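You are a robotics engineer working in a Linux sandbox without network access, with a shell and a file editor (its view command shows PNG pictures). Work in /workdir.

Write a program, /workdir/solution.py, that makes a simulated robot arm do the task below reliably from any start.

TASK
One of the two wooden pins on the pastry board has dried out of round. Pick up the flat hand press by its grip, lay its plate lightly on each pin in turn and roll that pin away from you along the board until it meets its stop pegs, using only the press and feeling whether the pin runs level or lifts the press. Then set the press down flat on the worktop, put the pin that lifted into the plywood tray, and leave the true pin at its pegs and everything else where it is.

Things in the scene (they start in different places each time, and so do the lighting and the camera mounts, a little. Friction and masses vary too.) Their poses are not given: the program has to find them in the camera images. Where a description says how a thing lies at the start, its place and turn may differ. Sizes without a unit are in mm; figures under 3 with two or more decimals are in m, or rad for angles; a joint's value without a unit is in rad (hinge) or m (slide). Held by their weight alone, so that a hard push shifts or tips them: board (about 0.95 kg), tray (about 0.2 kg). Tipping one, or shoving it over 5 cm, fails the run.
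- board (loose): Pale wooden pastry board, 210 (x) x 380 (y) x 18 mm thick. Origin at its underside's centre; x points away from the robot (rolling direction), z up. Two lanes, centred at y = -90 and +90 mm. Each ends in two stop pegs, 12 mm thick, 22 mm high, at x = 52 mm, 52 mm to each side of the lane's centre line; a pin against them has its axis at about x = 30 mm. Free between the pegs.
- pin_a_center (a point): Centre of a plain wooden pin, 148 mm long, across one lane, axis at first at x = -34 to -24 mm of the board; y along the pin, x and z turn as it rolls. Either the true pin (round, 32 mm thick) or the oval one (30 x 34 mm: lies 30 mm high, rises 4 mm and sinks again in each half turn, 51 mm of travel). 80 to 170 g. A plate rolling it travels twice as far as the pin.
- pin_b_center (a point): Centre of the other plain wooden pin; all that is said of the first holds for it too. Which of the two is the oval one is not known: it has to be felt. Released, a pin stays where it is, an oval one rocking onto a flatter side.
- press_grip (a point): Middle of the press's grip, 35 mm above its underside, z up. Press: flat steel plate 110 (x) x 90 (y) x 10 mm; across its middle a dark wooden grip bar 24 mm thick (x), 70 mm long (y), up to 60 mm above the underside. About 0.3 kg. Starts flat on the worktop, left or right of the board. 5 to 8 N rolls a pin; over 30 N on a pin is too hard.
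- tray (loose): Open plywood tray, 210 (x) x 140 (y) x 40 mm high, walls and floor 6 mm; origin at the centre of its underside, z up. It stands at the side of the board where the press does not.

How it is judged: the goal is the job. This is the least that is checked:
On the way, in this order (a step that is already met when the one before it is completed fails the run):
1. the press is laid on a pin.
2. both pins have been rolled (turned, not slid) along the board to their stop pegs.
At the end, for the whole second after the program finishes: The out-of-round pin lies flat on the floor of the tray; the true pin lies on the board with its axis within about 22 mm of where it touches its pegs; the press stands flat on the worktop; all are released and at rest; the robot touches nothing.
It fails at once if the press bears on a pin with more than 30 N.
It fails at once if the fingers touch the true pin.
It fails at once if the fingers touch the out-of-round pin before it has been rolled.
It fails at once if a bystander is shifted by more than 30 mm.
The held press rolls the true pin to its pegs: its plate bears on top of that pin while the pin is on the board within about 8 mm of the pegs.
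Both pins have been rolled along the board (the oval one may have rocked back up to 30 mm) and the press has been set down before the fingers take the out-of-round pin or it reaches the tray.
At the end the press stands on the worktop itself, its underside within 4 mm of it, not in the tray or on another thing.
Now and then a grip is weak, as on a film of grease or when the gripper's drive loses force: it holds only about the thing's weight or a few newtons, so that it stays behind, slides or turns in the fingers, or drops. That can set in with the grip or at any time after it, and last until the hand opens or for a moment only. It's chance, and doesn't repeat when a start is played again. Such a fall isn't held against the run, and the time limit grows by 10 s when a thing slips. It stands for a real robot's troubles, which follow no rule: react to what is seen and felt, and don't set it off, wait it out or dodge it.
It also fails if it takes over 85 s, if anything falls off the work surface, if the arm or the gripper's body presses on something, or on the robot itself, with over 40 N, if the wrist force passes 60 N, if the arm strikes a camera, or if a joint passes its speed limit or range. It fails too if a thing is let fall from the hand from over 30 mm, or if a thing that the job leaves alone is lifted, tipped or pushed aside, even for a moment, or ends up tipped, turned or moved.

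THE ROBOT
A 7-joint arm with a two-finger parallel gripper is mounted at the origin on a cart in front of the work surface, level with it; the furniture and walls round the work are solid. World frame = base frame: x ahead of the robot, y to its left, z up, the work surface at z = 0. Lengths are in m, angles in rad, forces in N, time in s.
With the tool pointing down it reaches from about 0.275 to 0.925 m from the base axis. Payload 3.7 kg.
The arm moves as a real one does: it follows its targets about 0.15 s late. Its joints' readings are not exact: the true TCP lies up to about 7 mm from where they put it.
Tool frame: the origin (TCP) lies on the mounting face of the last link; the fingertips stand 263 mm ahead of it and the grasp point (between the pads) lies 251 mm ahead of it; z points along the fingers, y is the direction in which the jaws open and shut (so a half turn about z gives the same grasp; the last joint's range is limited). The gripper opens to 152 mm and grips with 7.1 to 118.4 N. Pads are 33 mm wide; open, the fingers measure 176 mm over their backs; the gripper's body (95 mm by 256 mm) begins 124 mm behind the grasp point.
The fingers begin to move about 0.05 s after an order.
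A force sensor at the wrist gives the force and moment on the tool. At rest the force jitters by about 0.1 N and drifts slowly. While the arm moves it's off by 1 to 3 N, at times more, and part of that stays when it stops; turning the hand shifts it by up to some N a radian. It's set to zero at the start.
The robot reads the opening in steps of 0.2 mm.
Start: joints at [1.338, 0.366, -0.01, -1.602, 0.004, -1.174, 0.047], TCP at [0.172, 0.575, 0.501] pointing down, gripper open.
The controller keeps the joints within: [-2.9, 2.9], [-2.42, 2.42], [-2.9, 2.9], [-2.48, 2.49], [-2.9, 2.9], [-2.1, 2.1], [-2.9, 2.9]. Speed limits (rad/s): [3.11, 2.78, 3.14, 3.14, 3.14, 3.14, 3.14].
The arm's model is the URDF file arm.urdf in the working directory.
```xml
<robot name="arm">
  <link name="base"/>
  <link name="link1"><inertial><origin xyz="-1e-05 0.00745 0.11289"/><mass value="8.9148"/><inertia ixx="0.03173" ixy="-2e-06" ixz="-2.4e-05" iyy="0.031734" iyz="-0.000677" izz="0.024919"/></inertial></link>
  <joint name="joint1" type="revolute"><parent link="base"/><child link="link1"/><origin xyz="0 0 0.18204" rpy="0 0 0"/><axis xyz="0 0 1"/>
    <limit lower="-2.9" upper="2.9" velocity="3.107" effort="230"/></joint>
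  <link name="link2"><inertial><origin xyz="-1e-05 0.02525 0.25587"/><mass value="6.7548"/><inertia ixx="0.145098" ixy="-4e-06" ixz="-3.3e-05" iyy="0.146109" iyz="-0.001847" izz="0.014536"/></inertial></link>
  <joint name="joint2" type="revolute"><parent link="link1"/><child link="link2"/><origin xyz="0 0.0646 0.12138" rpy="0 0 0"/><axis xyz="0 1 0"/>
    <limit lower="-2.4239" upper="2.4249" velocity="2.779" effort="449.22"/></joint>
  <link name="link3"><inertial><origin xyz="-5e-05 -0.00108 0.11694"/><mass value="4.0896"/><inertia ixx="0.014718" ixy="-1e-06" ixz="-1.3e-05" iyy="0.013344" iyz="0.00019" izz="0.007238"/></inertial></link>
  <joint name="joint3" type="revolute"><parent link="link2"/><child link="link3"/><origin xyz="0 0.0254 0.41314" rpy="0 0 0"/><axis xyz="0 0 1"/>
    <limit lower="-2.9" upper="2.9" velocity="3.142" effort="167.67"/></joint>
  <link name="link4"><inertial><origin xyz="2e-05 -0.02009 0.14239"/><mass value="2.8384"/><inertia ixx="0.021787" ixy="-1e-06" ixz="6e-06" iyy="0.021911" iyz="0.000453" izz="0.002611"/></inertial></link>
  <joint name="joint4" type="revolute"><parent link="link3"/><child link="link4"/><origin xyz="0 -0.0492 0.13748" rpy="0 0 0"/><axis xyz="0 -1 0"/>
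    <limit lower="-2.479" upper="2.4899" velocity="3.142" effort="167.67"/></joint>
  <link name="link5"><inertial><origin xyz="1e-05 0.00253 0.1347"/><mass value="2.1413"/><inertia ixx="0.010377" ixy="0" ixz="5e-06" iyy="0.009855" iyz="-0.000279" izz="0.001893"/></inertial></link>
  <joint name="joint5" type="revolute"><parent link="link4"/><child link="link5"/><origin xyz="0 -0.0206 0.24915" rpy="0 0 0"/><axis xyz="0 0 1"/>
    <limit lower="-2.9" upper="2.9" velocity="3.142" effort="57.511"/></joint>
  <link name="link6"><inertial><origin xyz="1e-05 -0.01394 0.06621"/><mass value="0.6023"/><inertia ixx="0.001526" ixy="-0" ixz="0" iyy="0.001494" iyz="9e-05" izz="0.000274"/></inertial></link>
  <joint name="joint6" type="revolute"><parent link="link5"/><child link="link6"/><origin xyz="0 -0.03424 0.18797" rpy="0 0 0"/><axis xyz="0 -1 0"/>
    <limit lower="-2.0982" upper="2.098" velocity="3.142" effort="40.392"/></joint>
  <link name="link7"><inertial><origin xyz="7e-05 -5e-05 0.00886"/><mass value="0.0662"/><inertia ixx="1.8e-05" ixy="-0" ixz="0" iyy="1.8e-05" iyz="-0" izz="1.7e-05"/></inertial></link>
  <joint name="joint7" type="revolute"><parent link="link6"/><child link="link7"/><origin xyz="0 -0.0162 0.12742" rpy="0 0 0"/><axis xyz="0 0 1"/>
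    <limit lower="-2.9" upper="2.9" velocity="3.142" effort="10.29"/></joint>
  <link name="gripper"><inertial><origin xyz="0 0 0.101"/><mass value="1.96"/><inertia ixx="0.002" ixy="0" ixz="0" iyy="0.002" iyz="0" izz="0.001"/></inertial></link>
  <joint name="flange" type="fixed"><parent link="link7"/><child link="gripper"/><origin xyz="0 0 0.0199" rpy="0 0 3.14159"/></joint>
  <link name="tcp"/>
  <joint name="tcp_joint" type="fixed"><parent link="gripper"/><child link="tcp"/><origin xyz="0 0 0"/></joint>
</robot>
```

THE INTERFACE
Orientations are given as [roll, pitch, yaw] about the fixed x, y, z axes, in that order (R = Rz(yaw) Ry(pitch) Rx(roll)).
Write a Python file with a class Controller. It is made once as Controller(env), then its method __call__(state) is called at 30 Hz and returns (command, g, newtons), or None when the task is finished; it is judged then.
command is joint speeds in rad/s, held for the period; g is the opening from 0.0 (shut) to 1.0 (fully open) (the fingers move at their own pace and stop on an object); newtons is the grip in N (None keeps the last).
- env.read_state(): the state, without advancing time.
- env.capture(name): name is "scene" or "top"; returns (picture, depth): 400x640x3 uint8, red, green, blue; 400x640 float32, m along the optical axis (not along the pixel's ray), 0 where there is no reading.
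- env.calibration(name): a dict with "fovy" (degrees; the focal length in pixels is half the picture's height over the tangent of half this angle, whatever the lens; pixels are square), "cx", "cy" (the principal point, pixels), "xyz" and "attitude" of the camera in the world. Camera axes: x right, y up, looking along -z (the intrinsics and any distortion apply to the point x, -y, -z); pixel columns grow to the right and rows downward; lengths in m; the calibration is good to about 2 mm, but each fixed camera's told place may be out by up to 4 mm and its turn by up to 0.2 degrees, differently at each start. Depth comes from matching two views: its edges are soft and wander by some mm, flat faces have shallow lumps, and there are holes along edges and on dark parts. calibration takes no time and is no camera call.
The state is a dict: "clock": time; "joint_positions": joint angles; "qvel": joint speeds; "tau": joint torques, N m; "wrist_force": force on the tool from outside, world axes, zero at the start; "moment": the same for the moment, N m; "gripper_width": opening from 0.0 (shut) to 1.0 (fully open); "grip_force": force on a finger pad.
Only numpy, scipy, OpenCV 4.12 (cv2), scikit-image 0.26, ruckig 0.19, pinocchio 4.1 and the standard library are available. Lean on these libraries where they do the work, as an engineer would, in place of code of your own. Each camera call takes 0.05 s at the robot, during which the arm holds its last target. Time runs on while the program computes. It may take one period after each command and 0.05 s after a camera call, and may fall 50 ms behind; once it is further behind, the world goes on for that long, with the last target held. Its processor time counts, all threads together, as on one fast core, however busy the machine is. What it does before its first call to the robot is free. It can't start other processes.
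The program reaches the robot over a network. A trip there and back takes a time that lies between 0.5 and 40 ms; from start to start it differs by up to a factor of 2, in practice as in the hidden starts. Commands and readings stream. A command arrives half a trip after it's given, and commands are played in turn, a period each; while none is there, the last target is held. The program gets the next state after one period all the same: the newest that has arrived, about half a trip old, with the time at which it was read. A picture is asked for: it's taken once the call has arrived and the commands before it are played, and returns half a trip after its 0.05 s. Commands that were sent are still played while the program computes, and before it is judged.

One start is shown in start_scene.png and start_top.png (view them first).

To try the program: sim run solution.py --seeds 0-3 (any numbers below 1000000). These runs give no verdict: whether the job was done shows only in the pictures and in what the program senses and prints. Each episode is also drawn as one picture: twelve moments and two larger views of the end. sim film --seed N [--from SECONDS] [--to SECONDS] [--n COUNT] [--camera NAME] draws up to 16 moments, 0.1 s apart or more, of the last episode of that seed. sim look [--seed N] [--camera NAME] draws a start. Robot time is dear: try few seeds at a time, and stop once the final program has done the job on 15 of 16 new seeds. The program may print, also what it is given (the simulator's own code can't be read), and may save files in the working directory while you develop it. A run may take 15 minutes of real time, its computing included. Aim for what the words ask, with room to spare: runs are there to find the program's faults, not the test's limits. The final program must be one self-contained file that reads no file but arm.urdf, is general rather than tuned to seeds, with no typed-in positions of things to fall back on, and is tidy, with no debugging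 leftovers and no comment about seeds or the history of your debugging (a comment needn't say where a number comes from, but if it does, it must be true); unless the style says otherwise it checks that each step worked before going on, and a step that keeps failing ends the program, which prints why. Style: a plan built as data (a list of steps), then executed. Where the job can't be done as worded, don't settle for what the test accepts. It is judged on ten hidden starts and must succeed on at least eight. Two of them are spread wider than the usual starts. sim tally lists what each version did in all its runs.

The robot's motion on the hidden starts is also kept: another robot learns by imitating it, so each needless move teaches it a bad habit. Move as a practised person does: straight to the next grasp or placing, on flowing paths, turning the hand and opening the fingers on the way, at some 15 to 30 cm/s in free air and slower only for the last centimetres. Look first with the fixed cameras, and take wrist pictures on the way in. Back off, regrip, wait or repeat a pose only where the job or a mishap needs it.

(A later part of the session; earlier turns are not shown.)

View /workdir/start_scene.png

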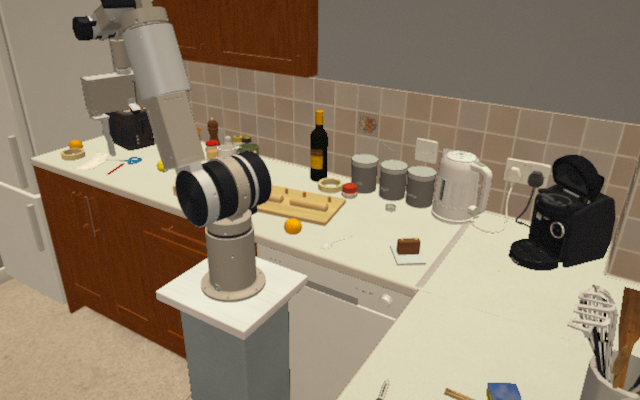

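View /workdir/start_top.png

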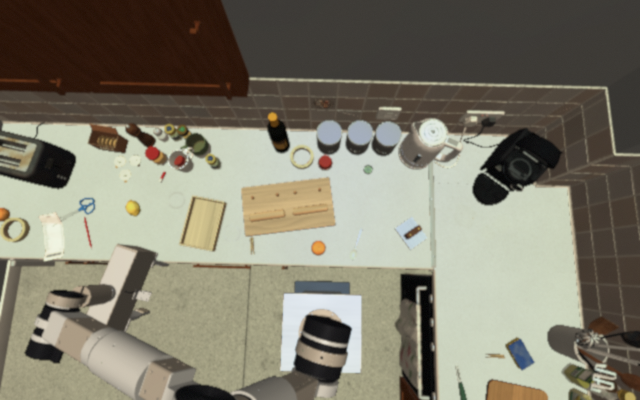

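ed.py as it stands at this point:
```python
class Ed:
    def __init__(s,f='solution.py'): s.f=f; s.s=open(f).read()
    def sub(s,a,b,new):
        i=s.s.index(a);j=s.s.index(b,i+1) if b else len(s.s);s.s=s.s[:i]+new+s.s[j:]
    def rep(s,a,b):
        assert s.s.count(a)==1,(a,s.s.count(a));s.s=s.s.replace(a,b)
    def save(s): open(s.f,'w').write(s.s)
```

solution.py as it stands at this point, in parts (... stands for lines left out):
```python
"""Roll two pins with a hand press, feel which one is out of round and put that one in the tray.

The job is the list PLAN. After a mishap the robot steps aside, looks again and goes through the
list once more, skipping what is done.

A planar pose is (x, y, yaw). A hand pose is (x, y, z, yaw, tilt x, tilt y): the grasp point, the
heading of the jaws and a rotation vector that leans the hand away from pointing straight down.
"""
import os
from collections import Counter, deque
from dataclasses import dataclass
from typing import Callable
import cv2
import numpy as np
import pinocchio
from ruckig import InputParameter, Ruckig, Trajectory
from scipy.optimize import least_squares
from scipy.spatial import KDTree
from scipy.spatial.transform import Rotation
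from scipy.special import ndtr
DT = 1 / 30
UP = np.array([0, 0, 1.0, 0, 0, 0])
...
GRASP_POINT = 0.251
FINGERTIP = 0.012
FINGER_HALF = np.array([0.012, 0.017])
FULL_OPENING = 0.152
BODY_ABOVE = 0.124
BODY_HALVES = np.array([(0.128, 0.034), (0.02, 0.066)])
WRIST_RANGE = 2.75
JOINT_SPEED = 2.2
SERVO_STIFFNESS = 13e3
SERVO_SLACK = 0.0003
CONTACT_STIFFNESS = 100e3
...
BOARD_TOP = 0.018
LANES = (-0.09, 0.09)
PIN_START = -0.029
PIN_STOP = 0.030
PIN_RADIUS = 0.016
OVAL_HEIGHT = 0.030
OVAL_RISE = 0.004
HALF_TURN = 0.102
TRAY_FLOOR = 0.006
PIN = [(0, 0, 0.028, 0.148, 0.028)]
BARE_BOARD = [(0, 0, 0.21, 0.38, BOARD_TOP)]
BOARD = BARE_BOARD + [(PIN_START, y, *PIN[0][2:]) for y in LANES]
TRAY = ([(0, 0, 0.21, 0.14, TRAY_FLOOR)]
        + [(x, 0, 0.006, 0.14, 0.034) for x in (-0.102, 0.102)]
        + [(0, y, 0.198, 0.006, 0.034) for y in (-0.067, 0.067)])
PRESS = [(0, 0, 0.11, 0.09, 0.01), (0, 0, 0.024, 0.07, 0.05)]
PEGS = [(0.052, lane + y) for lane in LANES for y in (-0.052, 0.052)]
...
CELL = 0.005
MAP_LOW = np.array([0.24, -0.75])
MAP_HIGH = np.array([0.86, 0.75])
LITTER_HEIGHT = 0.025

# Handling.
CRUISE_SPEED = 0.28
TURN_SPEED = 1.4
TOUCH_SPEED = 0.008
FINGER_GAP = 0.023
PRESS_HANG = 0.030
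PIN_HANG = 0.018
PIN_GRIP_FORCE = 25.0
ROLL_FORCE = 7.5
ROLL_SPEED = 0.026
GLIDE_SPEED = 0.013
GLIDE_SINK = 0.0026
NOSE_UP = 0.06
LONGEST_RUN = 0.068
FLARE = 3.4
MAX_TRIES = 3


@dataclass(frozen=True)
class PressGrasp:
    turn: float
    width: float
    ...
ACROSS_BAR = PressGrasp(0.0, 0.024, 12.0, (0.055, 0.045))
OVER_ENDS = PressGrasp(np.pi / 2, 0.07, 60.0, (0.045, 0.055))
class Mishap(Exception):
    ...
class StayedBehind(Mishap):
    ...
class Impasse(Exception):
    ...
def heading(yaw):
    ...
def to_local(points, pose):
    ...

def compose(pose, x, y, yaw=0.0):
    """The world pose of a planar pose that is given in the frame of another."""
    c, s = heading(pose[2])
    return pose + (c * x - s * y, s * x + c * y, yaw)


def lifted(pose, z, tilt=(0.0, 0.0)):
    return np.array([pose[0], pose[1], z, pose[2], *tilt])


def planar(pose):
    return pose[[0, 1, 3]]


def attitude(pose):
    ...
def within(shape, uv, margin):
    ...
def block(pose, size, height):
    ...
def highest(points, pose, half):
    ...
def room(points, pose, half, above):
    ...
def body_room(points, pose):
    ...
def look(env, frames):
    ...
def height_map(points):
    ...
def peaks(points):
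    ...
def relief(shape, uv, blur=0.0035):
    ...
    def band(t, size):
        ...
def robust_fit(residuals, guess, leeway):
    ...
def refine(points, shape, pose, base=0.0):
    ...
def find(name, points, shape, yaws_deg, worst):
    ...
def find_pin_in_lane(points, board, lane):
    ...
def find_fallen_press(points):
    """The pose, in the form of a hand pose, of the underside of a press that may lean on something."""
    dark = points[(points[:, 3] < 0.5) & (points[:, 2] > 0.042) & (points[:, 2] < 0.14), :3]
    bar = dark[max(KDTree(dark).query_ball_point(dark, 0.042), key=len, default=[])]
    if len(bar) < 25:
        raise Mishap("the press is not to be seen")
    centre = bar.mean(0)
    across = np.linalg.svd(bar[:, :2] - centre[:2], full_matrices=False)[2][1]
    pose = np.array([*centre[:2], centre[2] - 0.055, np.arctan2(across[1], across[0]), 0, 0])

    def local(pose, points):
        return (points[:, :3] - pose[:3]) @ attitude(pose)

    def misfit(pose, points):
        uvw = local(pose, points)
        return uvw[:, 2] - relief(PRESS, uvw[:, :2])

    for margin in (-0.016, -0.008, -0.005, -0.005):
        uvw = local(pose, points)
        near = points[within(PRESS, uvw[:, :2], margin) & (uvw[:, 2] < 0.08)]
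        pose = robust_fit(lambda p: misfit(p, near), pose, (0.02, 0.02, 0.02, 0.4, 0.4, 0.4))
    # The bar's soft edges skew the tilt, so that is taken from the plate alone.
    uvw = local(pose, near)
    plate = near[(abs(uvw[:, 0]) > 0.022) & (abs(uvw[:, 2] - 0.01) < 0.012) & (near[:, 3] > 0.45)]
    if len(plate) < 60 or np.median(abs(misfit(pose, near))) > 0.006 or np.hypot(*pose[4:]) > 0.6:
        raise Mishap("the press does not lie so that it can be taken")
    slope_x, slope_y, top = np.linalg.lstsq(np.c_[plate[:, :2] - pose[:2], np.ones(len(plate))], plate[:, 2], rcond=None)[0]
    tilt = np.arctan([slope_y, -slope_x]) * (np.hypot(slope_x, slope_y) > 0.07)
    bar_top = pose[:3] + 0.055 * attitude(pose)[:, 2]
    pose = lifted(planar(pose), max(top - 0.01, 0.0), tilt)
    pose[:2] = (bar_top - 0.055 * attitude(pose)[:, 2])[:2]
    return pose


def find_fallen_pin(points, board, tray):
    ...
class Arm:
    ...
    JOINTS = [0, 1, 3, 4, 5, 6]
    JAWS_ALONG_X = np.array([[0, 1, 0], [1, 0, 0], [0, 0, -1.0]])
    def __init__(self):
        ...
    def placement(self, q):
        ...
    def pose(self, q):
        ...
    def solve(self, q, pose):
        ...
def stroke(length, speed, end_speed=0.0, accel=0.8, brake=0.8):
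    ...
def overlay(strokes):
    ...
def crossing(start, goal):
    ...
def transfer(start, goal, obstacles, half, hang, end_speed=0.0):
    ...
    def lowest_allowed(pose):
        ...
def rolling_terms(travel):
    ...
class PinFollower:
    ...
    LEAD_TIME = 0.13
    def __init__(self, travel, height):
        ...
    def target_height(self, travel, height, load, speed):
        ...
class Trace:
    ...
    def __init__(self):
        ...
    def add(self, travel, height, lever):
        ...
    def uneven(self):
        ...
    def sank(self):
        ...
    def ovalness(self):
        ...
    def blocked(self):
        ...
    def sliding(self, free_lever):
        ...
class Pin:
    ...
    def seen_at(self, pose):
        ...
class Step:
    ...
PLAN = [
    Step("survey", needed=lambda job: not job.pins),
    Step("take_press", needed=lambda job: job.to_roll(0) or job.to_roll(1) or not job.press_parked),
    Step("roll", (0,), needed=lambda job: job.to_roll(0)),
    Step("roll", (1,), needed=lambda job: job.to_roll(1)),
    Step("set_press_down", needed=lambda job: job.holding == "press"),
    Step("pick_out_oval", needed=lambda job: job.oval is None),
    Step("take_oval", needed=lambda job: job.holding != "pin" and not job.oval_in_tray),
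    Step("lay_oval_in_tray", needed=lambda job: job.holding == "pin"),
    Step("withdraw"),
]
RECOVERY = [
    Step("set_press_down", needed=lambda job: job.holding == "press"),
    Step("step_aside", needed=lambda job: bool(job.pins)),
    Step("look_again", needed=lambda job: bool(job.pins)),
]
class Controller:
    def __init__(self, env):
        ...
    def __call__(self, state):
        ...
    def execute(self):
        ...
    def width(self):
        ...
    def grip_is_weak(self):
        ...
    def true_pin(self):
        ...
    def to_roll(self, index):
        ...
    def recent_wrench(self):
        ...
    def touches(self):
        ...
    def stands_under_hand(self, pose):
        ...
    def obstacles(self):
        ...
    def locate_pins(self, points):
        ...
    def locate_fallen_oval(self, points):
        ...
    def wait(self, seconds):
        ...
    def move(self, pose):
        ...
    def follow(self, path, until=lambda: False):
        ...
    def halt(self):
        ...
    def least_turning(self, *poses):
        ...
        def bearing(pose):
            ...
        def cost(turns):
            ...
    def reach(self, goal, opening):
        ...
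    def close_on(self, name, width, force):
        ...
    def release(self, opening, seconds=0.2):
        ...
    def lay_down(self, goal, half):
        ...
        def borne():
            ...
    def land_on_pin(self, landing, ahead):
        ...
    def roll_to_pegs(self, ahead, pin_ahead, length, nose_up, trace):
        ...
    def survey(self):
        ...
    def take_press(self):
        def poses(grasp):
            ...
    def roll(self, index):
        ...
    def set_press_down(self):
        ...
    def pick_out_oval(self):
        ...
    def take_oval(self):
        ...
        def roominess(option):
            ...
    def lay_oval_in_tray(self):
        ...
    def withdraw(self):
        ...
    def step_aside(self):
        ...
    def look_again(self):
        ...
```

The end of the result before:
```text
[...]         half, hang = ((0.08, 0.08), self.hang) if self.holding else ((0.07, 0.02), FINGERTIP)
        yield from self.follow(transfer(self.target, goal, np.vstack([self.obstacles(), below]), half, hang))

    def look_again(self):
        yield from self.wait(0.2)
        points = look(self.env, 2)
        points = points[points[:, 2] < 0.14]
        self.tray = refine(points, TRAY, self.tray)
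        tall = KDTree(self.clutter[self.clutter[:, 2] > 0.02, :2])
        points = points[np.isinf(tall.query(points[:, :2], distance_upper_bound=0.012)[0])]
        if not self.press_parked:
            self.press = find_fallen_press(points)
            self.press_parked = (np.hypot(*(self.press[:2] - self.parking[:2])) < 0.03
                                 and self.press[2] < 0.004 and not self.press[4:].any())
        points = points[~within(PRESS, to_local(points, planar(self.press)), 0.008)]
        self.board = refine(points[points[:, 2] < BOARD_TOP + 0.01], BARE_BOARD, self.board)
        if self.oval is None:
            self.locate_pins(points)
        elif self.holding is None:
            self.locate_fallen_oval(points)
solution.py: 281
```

```bash
cd /workdir; python3 - <<'E'
from ed import Ed
e=Ed()
e.rep('''    slope_x, slope_y, top = np.linalg.lstsq(np.c_[plate[:, :2] - pose[:2], np.ones(len(plate))], plate[:, 2], rcond=None)[0]
''','''    basis = np.c_[plate[:, :2] - pose[:2], np.ones(len(plate))]
    slope_x, slope_y, top = np.linalg.lstsq(basis, plate[:, 2], rcond=None)[0]
''')
e.rep('HALF_TURN = 0.102\n','HALF_TURN = 0.102  # the plate\'s travel in half a turn of the oval\n')
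e.rep('PRESS_HANG = 0.030\n','PRESS_HANG = 0.030  # a hang is how far a held thing\'s underside is below the grasp point\n')
e.rep('FLARE = 3.4\n','FLARE = 3.4  # rad of nose lowered per m sunk, about what keeps the sixth joint from reversing\n')
e.rep('LONGEST_RUN = 0.068\n','LONGEST_RUN = 0.068  # of a pin under the plate in one go\n')
e.rep('''def lifted(pose, z, tilt=(0.0, 0.0)):
''','''def lifted(pose, z, tilt=(0.0, 0.0)):
    """A planar pose as a hand pose."""
''')
e.rep('''The job is the list PLAN. After a mishap the robot steps aside, looks again and goes through the
list once more, skipping what is done.''','''The job is the list PLAN. After a mishap the list RECOVERY gets a fresh view of things, and the
plan is gone through once more, skipping what is done.''')
e.save()
E
python3 - <<'E'
from solution import *
import solution,glob,pickle,fake
try: find_fallen_press(np.array([[.5,0,0,1.]]))
except Mishap as m: print(m)
def costs(points,shape,yaws):
    n=int(np.hypot(*shape[0][2:4])/2/CELL)+4;grid=np.stack(np.mgrid[-n:n+1,-n:n+1],-1)*CELL;H=np.pad(height_map(points),n);A=9
    for yaw in np.radians(yaws):
        uv=to_local(grid,np.array([0,0,yaw]));m=within(shape,uv,.012).astype('f4');T=relief(shape,uv,.005).astype('f4')*m
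        A=np.minimum(A,cv2.matchTemplate(H,T,cv2.TM_SQDIFF,mask=m)/(T**2).sum())
    i=np.unravel_index(A.argmin(),A.shape);b=A[i];A[max(0,i[0]-10):i[0]+10,max(0,i[1]-10):i[1]+10]=9;return round(float(b),2),round(float(A.min()),2)
envs=[fake.Env(k) for k in range(8)]
for f in glob.glob('data/shots_*.pkl'):
    S=pickle.load(open(f,'rb'));e=fake.Env(0);e.d=dict(top_cal=S[0][1],top=[S[0][2],S[0][2],S[1][2]]);envs.append(e)
for e in envs:
    P=look(e,2);Q=P.copy();Q[:,2]=np.where(Q[:,3]>.6,np.minimum(Q[:,2],.03),Q[:,2])
    print(costs(P,BOARD,range(-42,43,6)),costs(P,TRAY,range(-90,90,8)),costs(P,PRESS,range(-90,90,15)),costs(Q,PRESS,range(-90,90,15)))
E
inj(){ (cat solution.py wrap.py; sed "s/__CASES__/$1/" inject.py) > dev.py; }
inj "{'3780':('roll',(0,),0.0,.65),'1378':('roll',(1,),3.5,'weak',1.5)}"; sim run dev.py --seeds 4-5
```

```text
the press is not to be seen
(0.03, 0.21) (0.22, 0.59) (0.06, 0.28) (0.05, 0.34)
(0.04, 0.22) (0.26, 0.66) (0.03, 0.33) (0.03, 0.37)
(0.02, 0.21) (0.27, 0.68) (0.08, 0.29) (0.06, 0.31)
(0.04, 0.22) (0.25, 0.63) (0.02, 0.28) (0.02, 0.34)
(0.03, 0.22) (0.25, 0.61) (0.03, 0.27) (0.03, 0.27)
(0.03, 0.2) (0.3, 0.65) (0.07, 0.25) (0.07, 0.26)
(0.05, 0.22) (0.27, 0.65) (0.03, 0.3) (0.03, 0.32)
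(0.03, 0.22) (0.25, 0.61) (0.07, 0.3) (0.07, 0.31)
(0.03, 0.22) (0.3, 0.65) (0.03, 0.32) (0.03, 0.35)
(0.04, 0.22) (0.27, 0.64) (0.02, 0.28) (0.02, 0.32)
(0.05, 0.22) (0.27, 0.61) (0.04, 0.29) (0.05, 0.21)
(0.03, 0.2) (0.24, 0.63) (0.08, 0.25) (0.07, 0.31)
(0.03, 0.22) (0.26, 0.66) (0.07, 0.31) (0.05, 0.25)
(0.03, 0.22) (0.29, 0.67) (0.04, 0.29) (0.05, 0.31)
(0.02, 0.22) (0.31, 0.71) (0.06, 0.28) (0.05, 0.29)
(0.04, 0.23) (0.24, 0.62) (0.02, 0.25) (0.02, 0.32)
(0.03, 0.21) (0.4, 0.66) (0.07, 0.3) (0.07, 0.33)
(0.04, 0.22) (0.28, 0.64) (0.04, 0.27) (0.04, 0.27)
(0.03, 0.2) (0.25, 0.6) (0.05, 0.31) (0.05, 0.33)
(0.03, 0.2) (0.3, 0.68) (0.08, 0.27) (0.08, 0.27)
(0.03, 0.22) (0.28, 0.64) (0.06, 0.31) (0.06, 0.31)
seed 4: ran (39.46 s, 0.61 s of it while the program computed)
  peaks (forces smoothed over 0.04 s; joint_speed as a share of its limit): {'wrist_N': 13.68, 'joint_speed': 0.29}
  printed:
    LOG 3780
    CASE ('roll', (0,), 0.0, 0.65)
    4.1 s, roll: the press slipped out of the fingers
    The pin in lane +0.09 feels 100% oval.
    The pin in lane -0.09 feels 1% oval.
    Done: the out-of-round pin is in the tray.
seed 5: ran (32.36 s, 0.45 s of it while the program computed)
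  peaks (forces smoothed over 0.04 s; joint_speed as a share of its limit): {'wrist_N': 19.81, 'joint_speed': 0.23}
  printed:
    LOG 1378
    CASE ('roll', (1,), 3.5, 'weak', 1.5)
    The pin in lane -0.09 feels 98% oval.
    21.8 s, roll: the plate does not ride on the pin
    26.1 s, set_press_down: nothing was felt underneath
    28.5 s, set_press_down: nothing was felt underneath
    30.9 s, set_press_down: nothing was felt underneath
    Giving up at set_press_down: nothing was felt underneath
seed 4 drawn, picture: /workdir/pics/film_38_4.png
seed 5 drawn, picture: /workdir/pics/film_38_5.png
2 run
```

```bash
cd /workdir && cat -n solution.py | sed -n 1,480p
```

```bash
cd /workdir && cat -n solution.py | sed -n 480,1000p
```

```bash
cd /workdir && cat wrap.py inject.py ed.py pr.py plot.py ends.py; sim tally | tail -40; ls pics data | head -100
```

```text
     1	"""Roll two pins with a hand press, feel which one is out of round and put that one in the tray.
     2	
     3	The job is the list PLAN. After a mishap the list RECOVERY gets a fresh view of things, and the
     4	plan is gone through once more, skipping what is done.
     5	
     6	A planar pose is (x, y, yaw). A hand pose is (x, y, z, yaw, tilt x, tilt y): the grasp point, the
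     7	heading of the jaws and a rotation vector that leans the hand away from pointing straight down.
     8	"""
     9	import os
    10	from collections import Counter, deque
    11	from dataclasses import dataclass
    12	from typing import Callable
    13	
    14	import cv2
    15	import numpy as np
    16	import pinocchio
    17	from ruckig import InputParameter, Ruckig, Trajectory
    18	from scipy.optimize import least_squares
    19	from scipy.spatial import KDTree
    20	from scipy.spatial.transform import Rotation
    21	from scipy.special import ndtr
    22	
    23	DT = 1 / 30
    24	UP = np.array([0, 0, 1.0, 0, 0, 0])
    25	
    26	# The robot. The gripper's body is a long housing with a small block standing out from its side.
    27	GRASP_POINT = 0.251
    28	FINGERTIP = 0.012
    29	FINGER_HALF = np.array([0.012, 0.017])
    30	FULL_OPENING = 0.152
    31	BODY_ABOVE = 0.124
    32	BODY_HALVES = np.array([(0.128, 0.034), (0.02, 0.066)])
    33	WRIST_RANGE = 2.75
    34	JOINT_SPEED = 2.2
    35	SERVO_STIFFNESS = 13e3
    36	SERVO_SLACK = 0.0003
    37	CONTACT_STIFFNESS = 100e3
    38	
    39	# The things. A shape is a list of boxes (x, y, size x, size y, added height), outline first.
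    40	BOARD_TOP = 0.018
    41	LANES = (-0.09, 0.09)
    42	PIN_START = -0.029
    43	PIN_STOP = 0.030
    44	PIN_RADIUS = 0.016
    45	OVAL_HEIGHT = 0.030
    46	OVAL_RISE = 0.004
    47	HALF_TURN = 0.102  # the plate's travel in half a turn of the oval
    48	TRAY_FLOOR = 0.006
    49	PIN = [(0, 0, 0.028, 0.148, 0.028)]
    50	BARE_BOARD = [(0, 0, 0.21, 0.38, BOARD_TOP)]
    51	BOARD = BARE_BOARD + [(PIN_START, y, *PIN[0][2:]) for y in LANES]
    52	TRAY = ([(0, 0, 0.21, 0.14, TRAY_FLOOR)]
    53	        + [(x, 0, 0.006, 0.14, 0.034) for x in (-0.102, 0.102)]
    54	        + [(0, y, 0.198, 0.006, 0.034) for y in (-0.067, 0.067)])
    55	PRESS = [(0, 0, 0.11, 0.09, 0.01), (0, 0, 0.024, 0.07, 0.05)]
    56	PEGS = [(0.052, lane + y) for lane in LANES for y in (-0.052, 0.052)]
    57	
    58	# The part of the worktop that is searched, and how high a thing may be that the depth camera misses.
    59	CELL = 0.005
    60	MAP_LOW = np.array([0.24, -0.75])
    61	MAP_HIGH = np.array([0.86, 0.75])
    62	LITTER_HEIGHT = 0.025
    63	
    64	# Handling.
    65	CRUISE_SPEED = 0.28
    66	TURN_SPEED = 1.4
    67	TOUCH_SPEED = 0.008
    68	FINGER_GAP = 0.023
    69	PRESS_HANG = 0.030  # a hang is how far a held thing's underside is below the grasp point
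    70	PIN_HANG = 0.018
    71	PIN_GRIP_FORCE = 25.0
    72	ROLL_FORCE = 7.5
    73	ROLL_SPEED = 0.026
    74	GLIDE_SPEED = 0.013
    75	GLIDE_SINK = 0.0026
    76	NOSE_UP = 0.06
    77	LONGEST_RUN = 0.068  # of a pin under the plate in one go
    78	FLARE = 3.4  # rad of nose lowered per m sunk, about what keeps the sixth joint from reversing
    79	MAX_TRIES = 3
    80	
    81	
    82	@dataclass(frozen=True)
    83	class PressGrasp:
    84	    turn: float
    85	    width: float
    86	    force: float
    87	    plate_half: tuple
    88	
    89	
    90	# Across the bar a light grip is enough, and it yields if the plate is pressed hard.
    91	# Over the bar's ends only friction keeps the plate level, but the gripper's body lies the other way.
    92	ACROSS_BAR = PressGrasp(0.0, 0.024, 12.0, (0.055, 0.045))
    93	OVER_ENDS = PressGrasp(np.pi / 2, 0.07, 60.0, (0.045, 0.055))
    94	
    95	
    96	class Mishap(Exception):
    97	    """A step did not work."""
    98	
    99	
   100	class StayedBehind(Mishap):
   101	    """The fingers slid off a thing that still stands where it did, so there is no need to look."""
   102	
   103	
   104	class Impasse(Exception):
   105	    """The job cannot be finished."""
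   106	
   107	
   108	# ---------------------------------------------------------------- geometry
   109	
   110	def heading(yaw):
   111	    return np.array([np.cos(yaw), np.sin(yaw)])
   112	
   113	
   114	def to_local(points, pose):
   115	    """The x and y of world points in the frame of a planar pose."""
   116	    c, s = heading(pose[2])
   117	    return (points[..., :2] - pose[:2]) @ np.array([[c, -s], [s, c]])
   118	
   119	
   120	def compose(pose, x, y, yaw=0.0):
   121	    """The world pose of a planar pose that is given in the frame of another."""
   122	    c, s = heading(pose[2])
   123	    return pose + (c * x - s * y, s * x + c * y, yaw)
   124	
   125	
   126	def lifted(pose, z, tilt=(0.0, 0.0)):
   127	    """A planar pose as a hand pose."""
   128	    return np.array([pose[0], pose[1], z, pose[2], *tilt])
   129	
   130	
   131	def planar(pose):
   132	    return pose[[0, 1, 3]]
   133	
   134	
   135	def attitude(pose):
   136	    return pinocchio.exp3(np.r_[pose[4:], 0]) @ pinocchio.exp3(np.array([0, 0, pose[3]]))
   137	
   138	
   139	def within(shape, uv, margin):
   140	    return np.all(abs(uv) < np.array(shape[0][2:4]) / 2 + margin, -1)
   141	
   142	
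   143	def block(pose, size, height):
   144	    """Points that cover the top of a block."""
   145	    xs, ys = (np.linspace(-side / 2, side / 2, int(side / 0.02) + 2) for side in size)
   146	    return np.array([(*compose(pose, x, y)[:2], height) for x in xs for y in ys])
   147	
   148	
   149	def highest(points, pose, half):
   150	    """The height of the tallest thing in a rectangle centred on a hand pose."""
   151	    return points[np.all(abs(to_local(points, planar(pose))) < half, 1), 2].max(initial=0.0)
   152	
   153	
   154	def room(points, pose, half, above):
   155	    """The gap from the nearest point to an upright box on the hand that begins above the grasp point."""
   156	    beside = np.maximum(abs(to_local(points, planar(pose))) - half, 0)
   157	    return np.maximum(np.hypot(*beside.T), pose[2] + above - points[:, 2]).min(initial=1.0)
   158	
   159	
   160	def body_room(points, pose):
   161	    return min(room(points, pose, half, BODY_ABOVE) for half in BODY_HALVES)
   162	
   163	
   164	# ---------------------------------------------------------------- seeing
   165	
   166	def look(env, frames):
   167	    """Points (x, y, z, brightness) from the top camera, with the worktop at z = 0 and brightness 1."""
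   168	    cal = env.calibration("top")
   169	    pictures, depths = zip(*(env.capture("top") for _ in range(frames)))
   170	    depth = (np.sum(depths, 0) / np.maximum(np.count_nonzero(depths, 0), 1)).astype(np.float32)
   171	    window = np.ones((3, 3), np.uint8)
   172	    spread = cv2.dilate(depth, window) - cv2.erode(np.where(depth > 0, depth, depth.max()), window)
   173	    v, u = np.nonzero((depth > 0) & (spread < 0.08))
   174	    focal = depth.shape[0] / 2 / np.tan(np.radians(cal["fovy"]) / 2)
   175	    rays = np.c_[(u - cal["cx"]) / focal, (cal["cy"] - v) / focal, -np.ones(len(u))]
   176	    rays = rays @ Rotation.from_euler("xyz", cal["attitude"]).as_matrix().T * depth[v, u, None]
   177	    eye = np.asarray(cal["xyz"])
   178	    points = eye + rays
   179	    keep = np.all((points > (*MAP_LOW, -0.03)) & (points < (*MAP_HIGH, 0.36)), 1)
   180	    z, basis = points[keep, 2], np.c_[points[keep, :2], np.ones(keep.sum())]
   181	    plane = np.array([0, 0, np.median(z[z < 0.025])])
   182	    for tolerance in (0.008, 0.005, 0.005):
   183	        flat = np.flatnonzero(abs(z - basis @ plane) < tolerance)[::5]
   184	        plane = np.linalg.lstsq(basis[flat], z[flat], rcond=None)[0]
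   185	    brightness = pictures[0][v[keep], u[keep]].mean(1)
   186	    return np.c_[eye + rays[keep] * (eye[2] / (eye[2] - basis @ plane))[:, None],
   187	                 brightness / np.median(brightness[flat])]
   188	
   189	
   190	def height_map(points):
   191	    shape = np.round((MAP_HIGH - MAP_LOW) / CELL).astype(int)
   192	    cells = np.ravel_multi_index(((points[:, :2] - MAP_LOW) / CELL).astype(int).T, shape, mode="clip")
   193	    total, count = (
   194	        cv2.GaussianBlur(np.bincount(cells, w, shape.prod()).reshape(shape).astype(np.float32), (0, 0), 0.6)
   195	        for w in (np.minimum(points[:, 2], 0.08), None))
   196	    return total / (count + 1e-4)
   197	
   198	
   199	def peaks(points):
   200	    """Thin a cloud down to the highest point in each small cell."""
   201	    points = points[np.argsort(-points[:, 2]), :3]
   202	    cells = ((points[:, :2] - MAP_LOW) / 0.008).astype(int)
   203	    return points[np.unique(cells @ (1000, 1), return_index=True)[1]]
   204	
   205	
   206	def relief(shape, uv, blur=0.0035):
   207	    """The height of a shape at local points, with edges as soft as the depth camera's."""
   208	    def band(t, size):
   209	        return ndtr((t + size / 2) / blur) - ndtr((t - size / 2) / blur)
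   210	    return sum(dz * band(uv[..., 0] - x, sx) * band(uv[..., 1] - y, sy) for x, y, sx, sy, dz in shape)
   211	
   212	
   213	def robust_fit(residuals, guess, leeway):
   214	    """Least squares that shrugs off stray points and stays within leeway of the guess."""
   215	    leeway = np.array(leeway)
   216	    return guess + leeway * least_squares(lambda step: residuals(guess + leeway * step), np.zeros(len(guess)),
   217	                                          bounds=(-1, 1), method="dogbox", loss="soft_l1", f_scale=0.004, ftol=1e-4).x
   218	
   219	
   220	def refine(points, shape, pose, base=0.0):
   221	    """Fit the planar pose of a shape that stands at height base to the points round it."""
   222	    near = points[within(shape, to_local(points, pose), 0.015) & (points[:, 2] < 0.09)]
   223	    if len(near) < 30:
   224	        return pose
   225	    return robust_fit(lambda p: base + relief(shape, to_local(near, p)) - near[:, 2], pose, (0.04, 0.04, 0.4))
   226	
   227	
   228	def find(name, points, shape, yaws_deg, worst):
   229	    """The planar pose at which a shape best explains the heights; it may leave the share worst unexplained."""
   230	    n = int(np.hypot(*shape[0][2:4]) / 2 / CELL) + 4
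   231	    grid = np.stack(np.mgrid[-n:n + 1, -n:n + 1], -1) * CELL
   232	    heights = np.pad(height_map(points), n)
   233	    best = None
   234	    for yaw in np.radians(yaws_deg):
   235	        uv = to_local(grid, np.array([0, 0, yaw]))
   236	        mask = within(shape, uv, 0.012).astype(np.float32)
   237	        template = relief(shape, uv, 0.005).astype(np.float32) * mask
   238	        cost = cv2.matchTemplate(heights, template, cv2.TM_SQDIFF, mask=mask) / (template ** 2).sum()
   239	        cell = np.unravel_index(cost.argmin(), cost.shape)
   240	        if cost[cell] < worst:
   241	            worst, best = cost[cell], np.r_[MAP_LOW + (np.array(cell) + 0.5) * CELL, yaw]
   242	    if best is None:
   243	        raise Mishap(f"the {name} is not to be seen")
   244	    return refine(points, shape, best)
   245	
   246	
   247	def find_pin_in_lane(points, board, lane):
   248	    """The planar pose of a lane's pin in the board's frame, or None if too little of it is in view."""
   249	    local = np.c_[to_local(points, board), points[:, 2]]
   250	    top = local[np.all(abs(local - (0, lane, BOARD_TOP + 0.031)) < (0.105, 0.08, 0.008), 1)]
   251	    if len(top) < 50:
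   252	        return None
   253	    return refine(local, PIN, np.array([np.median(top[:, 0]), lane, 0.0]), BOARD_TOP)
   254	
   255	
   256	def find_fallen_press(points):
   257	    """The pose, in the form of a hand pose, of the underside of a press that may lean on something."""
   258	    dark = points[(points[:, 3] < 0.5) & (points[:, 2] > 0.042) & (points[:, 2] < 0.14), :3]
   259	    bar = dark[max(KDTree(dark).query_ball_point(dark, 0.042), key=len, default=[])]
   260	    if len(bar) < 25:
   261	        raise Mishap("the press is not to be seen")
   262	    centre = bar.mean(0)
   263	    across = np.linalg.svd(bar[:, :2] - centre[:2], full_matrices=False)[2][1]
   264	    pose = np.array([*centre[:2], centre[2] - 0.055, np.arctan2(across[1], across[0]), 0, 0])
   265	
   266	    def local(pose, points):
   267	        return (points[:, :3] - pose[:3]) @ attitude(pose)
   268	
   269	    def misfit(pose, points):
   270	        uvw = local(pose, points)
   271	        return uvw[:, 2] - relief(PRESS, uvw[:, :2])
   272	
   273	    for margin in (-0.016, -0.008, -0.005, -0.005):
   274	        uvw = local(pose, points)
   275	        near = points[within(PRESS, uvw[:, :2], margin) & (uvw[:, 2] < 0.08)]
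   276	        pose = robust_fit(lambda p: misfit(p, near), pose, (0.02, 0.02, 0.02, 0.4, 0.4, 0.4))
   277	    # The bar's soft edges skew the tilt, so that is taken from the plate alone.
   278	    uvw = local(pose, near)
   279	    plate = near[(abs(uvw[:, 0]) > 0.022) & (abs(uvw[:, 2] - 0.01) < 0.012) & (near[:, 3] > 0.45)]
   280	    if len(plate) < 60 or np.median(abs(misfit(pose, near))) > 0.006 or np.hypot(*pose[4:]) > 0.6:
   281	        raise Mishap("the press does not lie so that it can be taken")
   282	    basis = np.c_[plate[:, :2] - pose[:2], np.ones(len(plate))]
   283	    slope_x, slope_y, top = np.linalg.lstsq(basis, plate[:, 2], rcond=None)[0]
   284	    tilt = np.arctan([slope_y, -slope_x]) * (np.hypot(slope_x, slope_y) > 0.07)
   285	    bar_top = pose[:3] + 0.055 * attitude(pose)[:, 2]
   286	    pose = lifted(planar(pose), max(top - 0.01, 0.0), tilt)
   287	    pose[:2] = (bar_top - 0.055 * attitude(pose)[:, 2])[:2]
   288	    return pose
   289	
   290	
   291	def find_fallen_pin(points, board, tray):
   292	    """The pose, in the form of a hand pose, of the underside of a pin that may lean on something."""
   293	    flat = points.copy()
   294	    flat[:, 2] -= relief(BARE_BOARD, to_local(points, board)) + relief(TRAY, to_local(points, tray), 0.005)
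   295	    flat[:, 2] = np.clip(flat[:, 2], 0, 0.03)
   296	    pose = find("pin", flat, PIN, range(-90, 90, 10), 0.6)
   297	    uv = to_local(points, pose)
   298	    ridge = np.all(abs(uv) < (0.007, 0.06), 1)
   299	    if ridge.sum() < 20:
   300	        raise Mishap("too little of a pin is to be seen")
   301	    slope, top = np.polyfit(uv[ridge, 1], points[ridge, 2], 1)
   302	    tilt = np.arctan(slope) * (abs(slope) > 0.08)
   303	    return lifted(pose, max(top - OVAL_HEIGHT, 0.0), tilt * heading(pose[2]))
   304	
   305	
   306	# ---------------------------------------------------------------- moving
   307	
   308	class Arm:
   309	    """Kinematics of the grasp point, with the third joint left alone."""
   310	    JOINTS = [0, 1, 3, 4, 5, 6]
   311	    JAWS_ALONG_X = np.array([[0, 1, 0], [1, 0, 0], [0, 0, -1.0]])
   312	
   313	    def __init__(self):
   314	        beside = os.path.join(os.path.dirname(globals().get("__file__", "")), "arm.urdf")
   315	        self.model = pinocchio.buildModelFromUrdf(beside if os.path.exists(beside) else "arm.urdf")
   316	        tcp = self.model.frames[self.model.getFrameId("tcp")]
   317	        placement = tcp.placement * pinocchio.SE3(np.eye(3), np.array([0, 0, GRASP_POINT]))
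   318	        self.frame = self.model.addFrame(
   319	            pinocchio.Frame("grasp", tcp.parentJoint, placement, pinocchio.FrameType.OP_FRAME))
   320	        self.data = self.model.createData()
   321	
   322	    def placement(self, q):
   323	        pinocchio.framesForwardKinematics(self.model, self.data, q)
   324	        return self.data.oMf[self.frame].copy()
   325	
   326	    def pose(self, q):
   327	        """The hand pose at these joint angles, without its tilt."""
   328	        placement = self.placement(q)
   329	        return np.r_[placement.translation, np.arctan2(placement.rotation[1, 1], placement.rotation[0, 1]), 0, 0]
   330	
   331	    def solve(self, q, pose):
   332	        """Joint angles near q for a hand pose."""
   333	        rotation = attitude(pose) @ self.JAWS_ALONG_X
   334	        q = q.copy()
   335	        for _ in range(2):
   336	            now = self.placement(q)
   337	            error = np.r_[pose[:3] - now.translation, pinocchio.log3(rotation @ now.rotation.T)]
   338	            jacobian = pinocchio.computeFrameJacobian(
   339	                self.model, self.data, q, self.frame, pinocchio.LOCAL_WORLD_ALIGNED)
   340	            q[self.JOINTS] += np.linalg.solve(jacobian[:, self.JOINTS], error)
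   341	        return np.clip(q, self.model.lowerPositionLimit + 0.02, self.model.upperPositionLimit - 0.02)
   342	
   343	
   344	def stroke(length, speed, end_speed=0.0, accel=0.8, brake=0.8):
   345	    """The share of a jerk-limited move from rest that is done at each tick."""
   346	    if length < 1e-5:
   347	        return np.ones(1)
   348	    move = InputParameter(1)
   349	    move.target_position, move.target_velocity = [length], [end_speed]
   350	    move.max_velocity, move.max_jerk = [speed], [5 * accel]
   351	    move.max_acceleration, move.min_acceleration = [accel], [-brake]
   352	    trajectory = Trajectory(1)
   353	    Ruckig(1).calculate(move, trajectory)
   354	    times = np.arange(trajectory.duration, 0, -DT)[::-1]
   355	    return np.array([trajectory.at_time(t)[0][0] for t in times]) / length
   356	
   357	
   358	def overlay(strokes):
   359	    """Add up strokes, each (first tick, displacement at each tick), into one flowing move."""
   360	    ticks = np.arange(max(first + len(offsets) for first, offsets in strokes))
   361	    return sum(offsets[np.clip(ticks - first, 0, len(offsets) - 1)] * (ticks >= first)[:, None]
   362	               for first, offsets in strokes)
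   363	
   364	
   365	def crossing(start, goal):
   366	    """Level displacements from start to goal, bowed where the straight way is too near the base."""
   367	    step = (goal - start) * (1 - UP)
   368	    share = stroke(max(np.hypot(*step[:2]), np.linalg.norm(step[3:]) * CRUISE_SPEED / TURN_SPEED), CRUISE_SPEED)
   369	    offsets = np.outer(share, step)
   370	    radii = np.hypot(*(start + offsets)[:, :2].T)
   371	    outward = (start + offsets[radii.argmin()])[:2] / radii.min()
   372	    bow = min(0.4, radii[0], radii[-1]) - radii.min()
   373	    offsets[:, :2] += np.outer(4 * share * (1 - share) * max(bow, 0.0), outward)
   374	    return offsets
   375	
   376	
   377	def transfer(start, goal, obstacles, half, hang, end_speed=0.0):
   378	    """Up, across and down in one flow, clear of the obstacles with a load of this half size and hang."""
   379	    def lowest_allowed(pose):
   380	        load = max(highest(obstacles, pose, np.add(half, 0.012)), LITTER_HEIGHT) + hang + 0.008
   381	        body = max(highest(obstacles, pose, part + 0.015) for part in BODY_HALVES) - BODY_ABOVE + 0.015
   382	        return max(load, body) + max(half) * np.hypot(*pose[4:])
   383	
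   384	    across = crossing(start, goal)
   385	    floor = np.array([lowest_allowed(pose) for pose in start + across])
   386	    # At both ends the hand may be low. A reversing shoulder makes it rise later than it is told.
   387	    for end, slack in ((across[0], 0.002), (across[-1], 0.003)):
   388	        floor[np.hypot(*(across - end)[:, :2].T) + 0.05 * abs(across[:, 3] - end[3]) < slack] = -1
   389	    top = max(floor.max() + 0.012, goal[2], min(start[2], goal[2] + 0.09))
   390	    if top > start[2]:
   391	        rise = (top - start[2]) * stroke(top - start[2], CRUISE_SPEED)
   392	    else:
   393	        rise = (top - start[2]) * np.sin(np.linspace(0, np.pi / 2, max(len(across), 20))) ** 2
   394	    sink = (goal[2] - top) * stroke(top - goal[2], 0.2, end_speed, brake=0.35)
   395	    ticks = np.arange(len(across))
   396	    leave = max(np.searchsorted(np.maximum.accumulate(rise), floor - start[2]) - ticks)
   397	    descend = max(leave + max(ticks - np.searchsorted(-sink, top - floor)), len(rise) - 6 if top > start[2] else 0)
   398	    return start + overlay([(0, np.outer(rise, UP)), (leave, across), (descend, np.outer(sink, UP))])
   399	
   400	
   401	# ---------------------------------------------------------------- feeling
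   402	
   403	def rolling_terms(travel):
   404	    """What the height of a plate on a rolling pin is made of: a level, a tilt and an oval's humps."""
   405	    angle = np.pi * np.maximum(travel + 0.001, 0) / HALF_TURN
   406	    return np.array([np.ones_like(angle), travel, abs(np.sin(angle + 0.04 * np.sin(2 * angle)))]).T
   407	
   408	
   409	class PinFollower:
   410	    """Keeps the plate bearing lightly on a rolling pin.
   411	
   412	    The arm is stiff and late, so a Kalman filter predicts the pin's height a little ahead
   413	    and the force error only trims how far below that height the hand is sent.
   414	    """
   415	    LEAD_TIME = 0.13
   416	
   417	    def __init__(self, travel, height):
   418	        self.origin = travel
   419	        self.mean = np.array([height, 0.0, OVAL_RISE / 2])
   420	        self.cov = np.diag(np.square([0.003, 0.008, 0.006]))
   421	        self.sink = SERVO_SLACK + ROLL_FORCE / SERVO_STIFFNESS
   422	
   423	    def target_height(self, travel, height, load, speed):
   424	        terms = rolling_terms(travel - self.origin)
   425	        self.cov += np.diag(np.square([0.000015, 0.0, 0.00002]))
   426	        surprise = height - terms @ self.mean
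   427	        if load > 1.0 or surprise < 0:
   428	            gain = self.cov @ terms / (terms @ self.cov @ terms + 0.00012 ** 2)
   429	            self.mean += gain * surprise
   430	            self.cov -= np.outer(gain, terms @ self.cov)
   431	        shortfall = max(ROLL_FORCE - load, -8.0) / SERVO_STIFFNESS
   432	        self.sink = np.clip(self.sink + 3.3 * DT * shortfall, -0.002, 0.002)
   433	        ahead = travel - self.origin + speed * self.LEAD_TIME
   434	        return rolling_terms(ahead) @ self.mean - self.sink - 0.1 * shortfall
   435	
   436	
   437	class Trace:
   438	    """What is felt in one roll, against the plate's travel.
   439	
   440	    The height is that of the hand less the plate's slope. The lever is the pitching moment per
   441	    newton of load: it grows by half the travel over a round pin, by all of it where the plate
   442	    slides, and jumps when the pegs hold the pin back.
   443	    """
   444	
   445	    def __init__(self):
   446	        self.travel, self.height, self.lever = [], [], []
   447	
   448	    def add(self, travel, height, lever):
   449	        self.travel.append(travel)
   450	        self.height.append(height)
   451	        self.lever.append(lever)
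   452	
   453	    @property
   454	    def uneven(self):
   455	        return np.ptp(self.height) > OVAL_RISE / 2
   456	
   457	    @property
   458	    def sank(self):
   459	        """Whether the press has slid up in the fingers."""
   460	        return self.height[-1] < self.height[0] - 0.003
   461	
   462	    def ovalness(self):
   463	        """1 for a pin that lifted the press by an oval's rise, 0 for one that ran level.
   464	
   465	        Where a slip has spoilt the heights the lever tells: over an oval's hump it falls.
   466	        """
   467	        travel = np.array(self.travel)
   468	        if self.sank:
   469	            hump = travel < 0.9 * HALF_TURN
   470	            return np.clip(0.5 - np.polyfit(travel[hump], np.array(self.lever)[hump], 1)[0], 0, 1)
   471	        return np.clip(np.linalg.lstsq(rolling_terms(travel), self.height, rcond=None)[0][2] / OVAL_RISE, 0, 1)
   472	
   473	    def blocked(self):
   474	        return len(self.lever) >= 12 and min(self.lever[-2:]) - np.median(self.lever[-12:-5]) > 0.013
   475	
   476	    def sliding(self, free_lever):
   477	        return (len(self.lever) >= 30 and np.median(self.lever[-5:]) > free_lever + 0.04
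   478	                and np.polyfit(self.travel[-21:], self.lever[-21:], 1)[0] > 0.7)
   479	
   480
```

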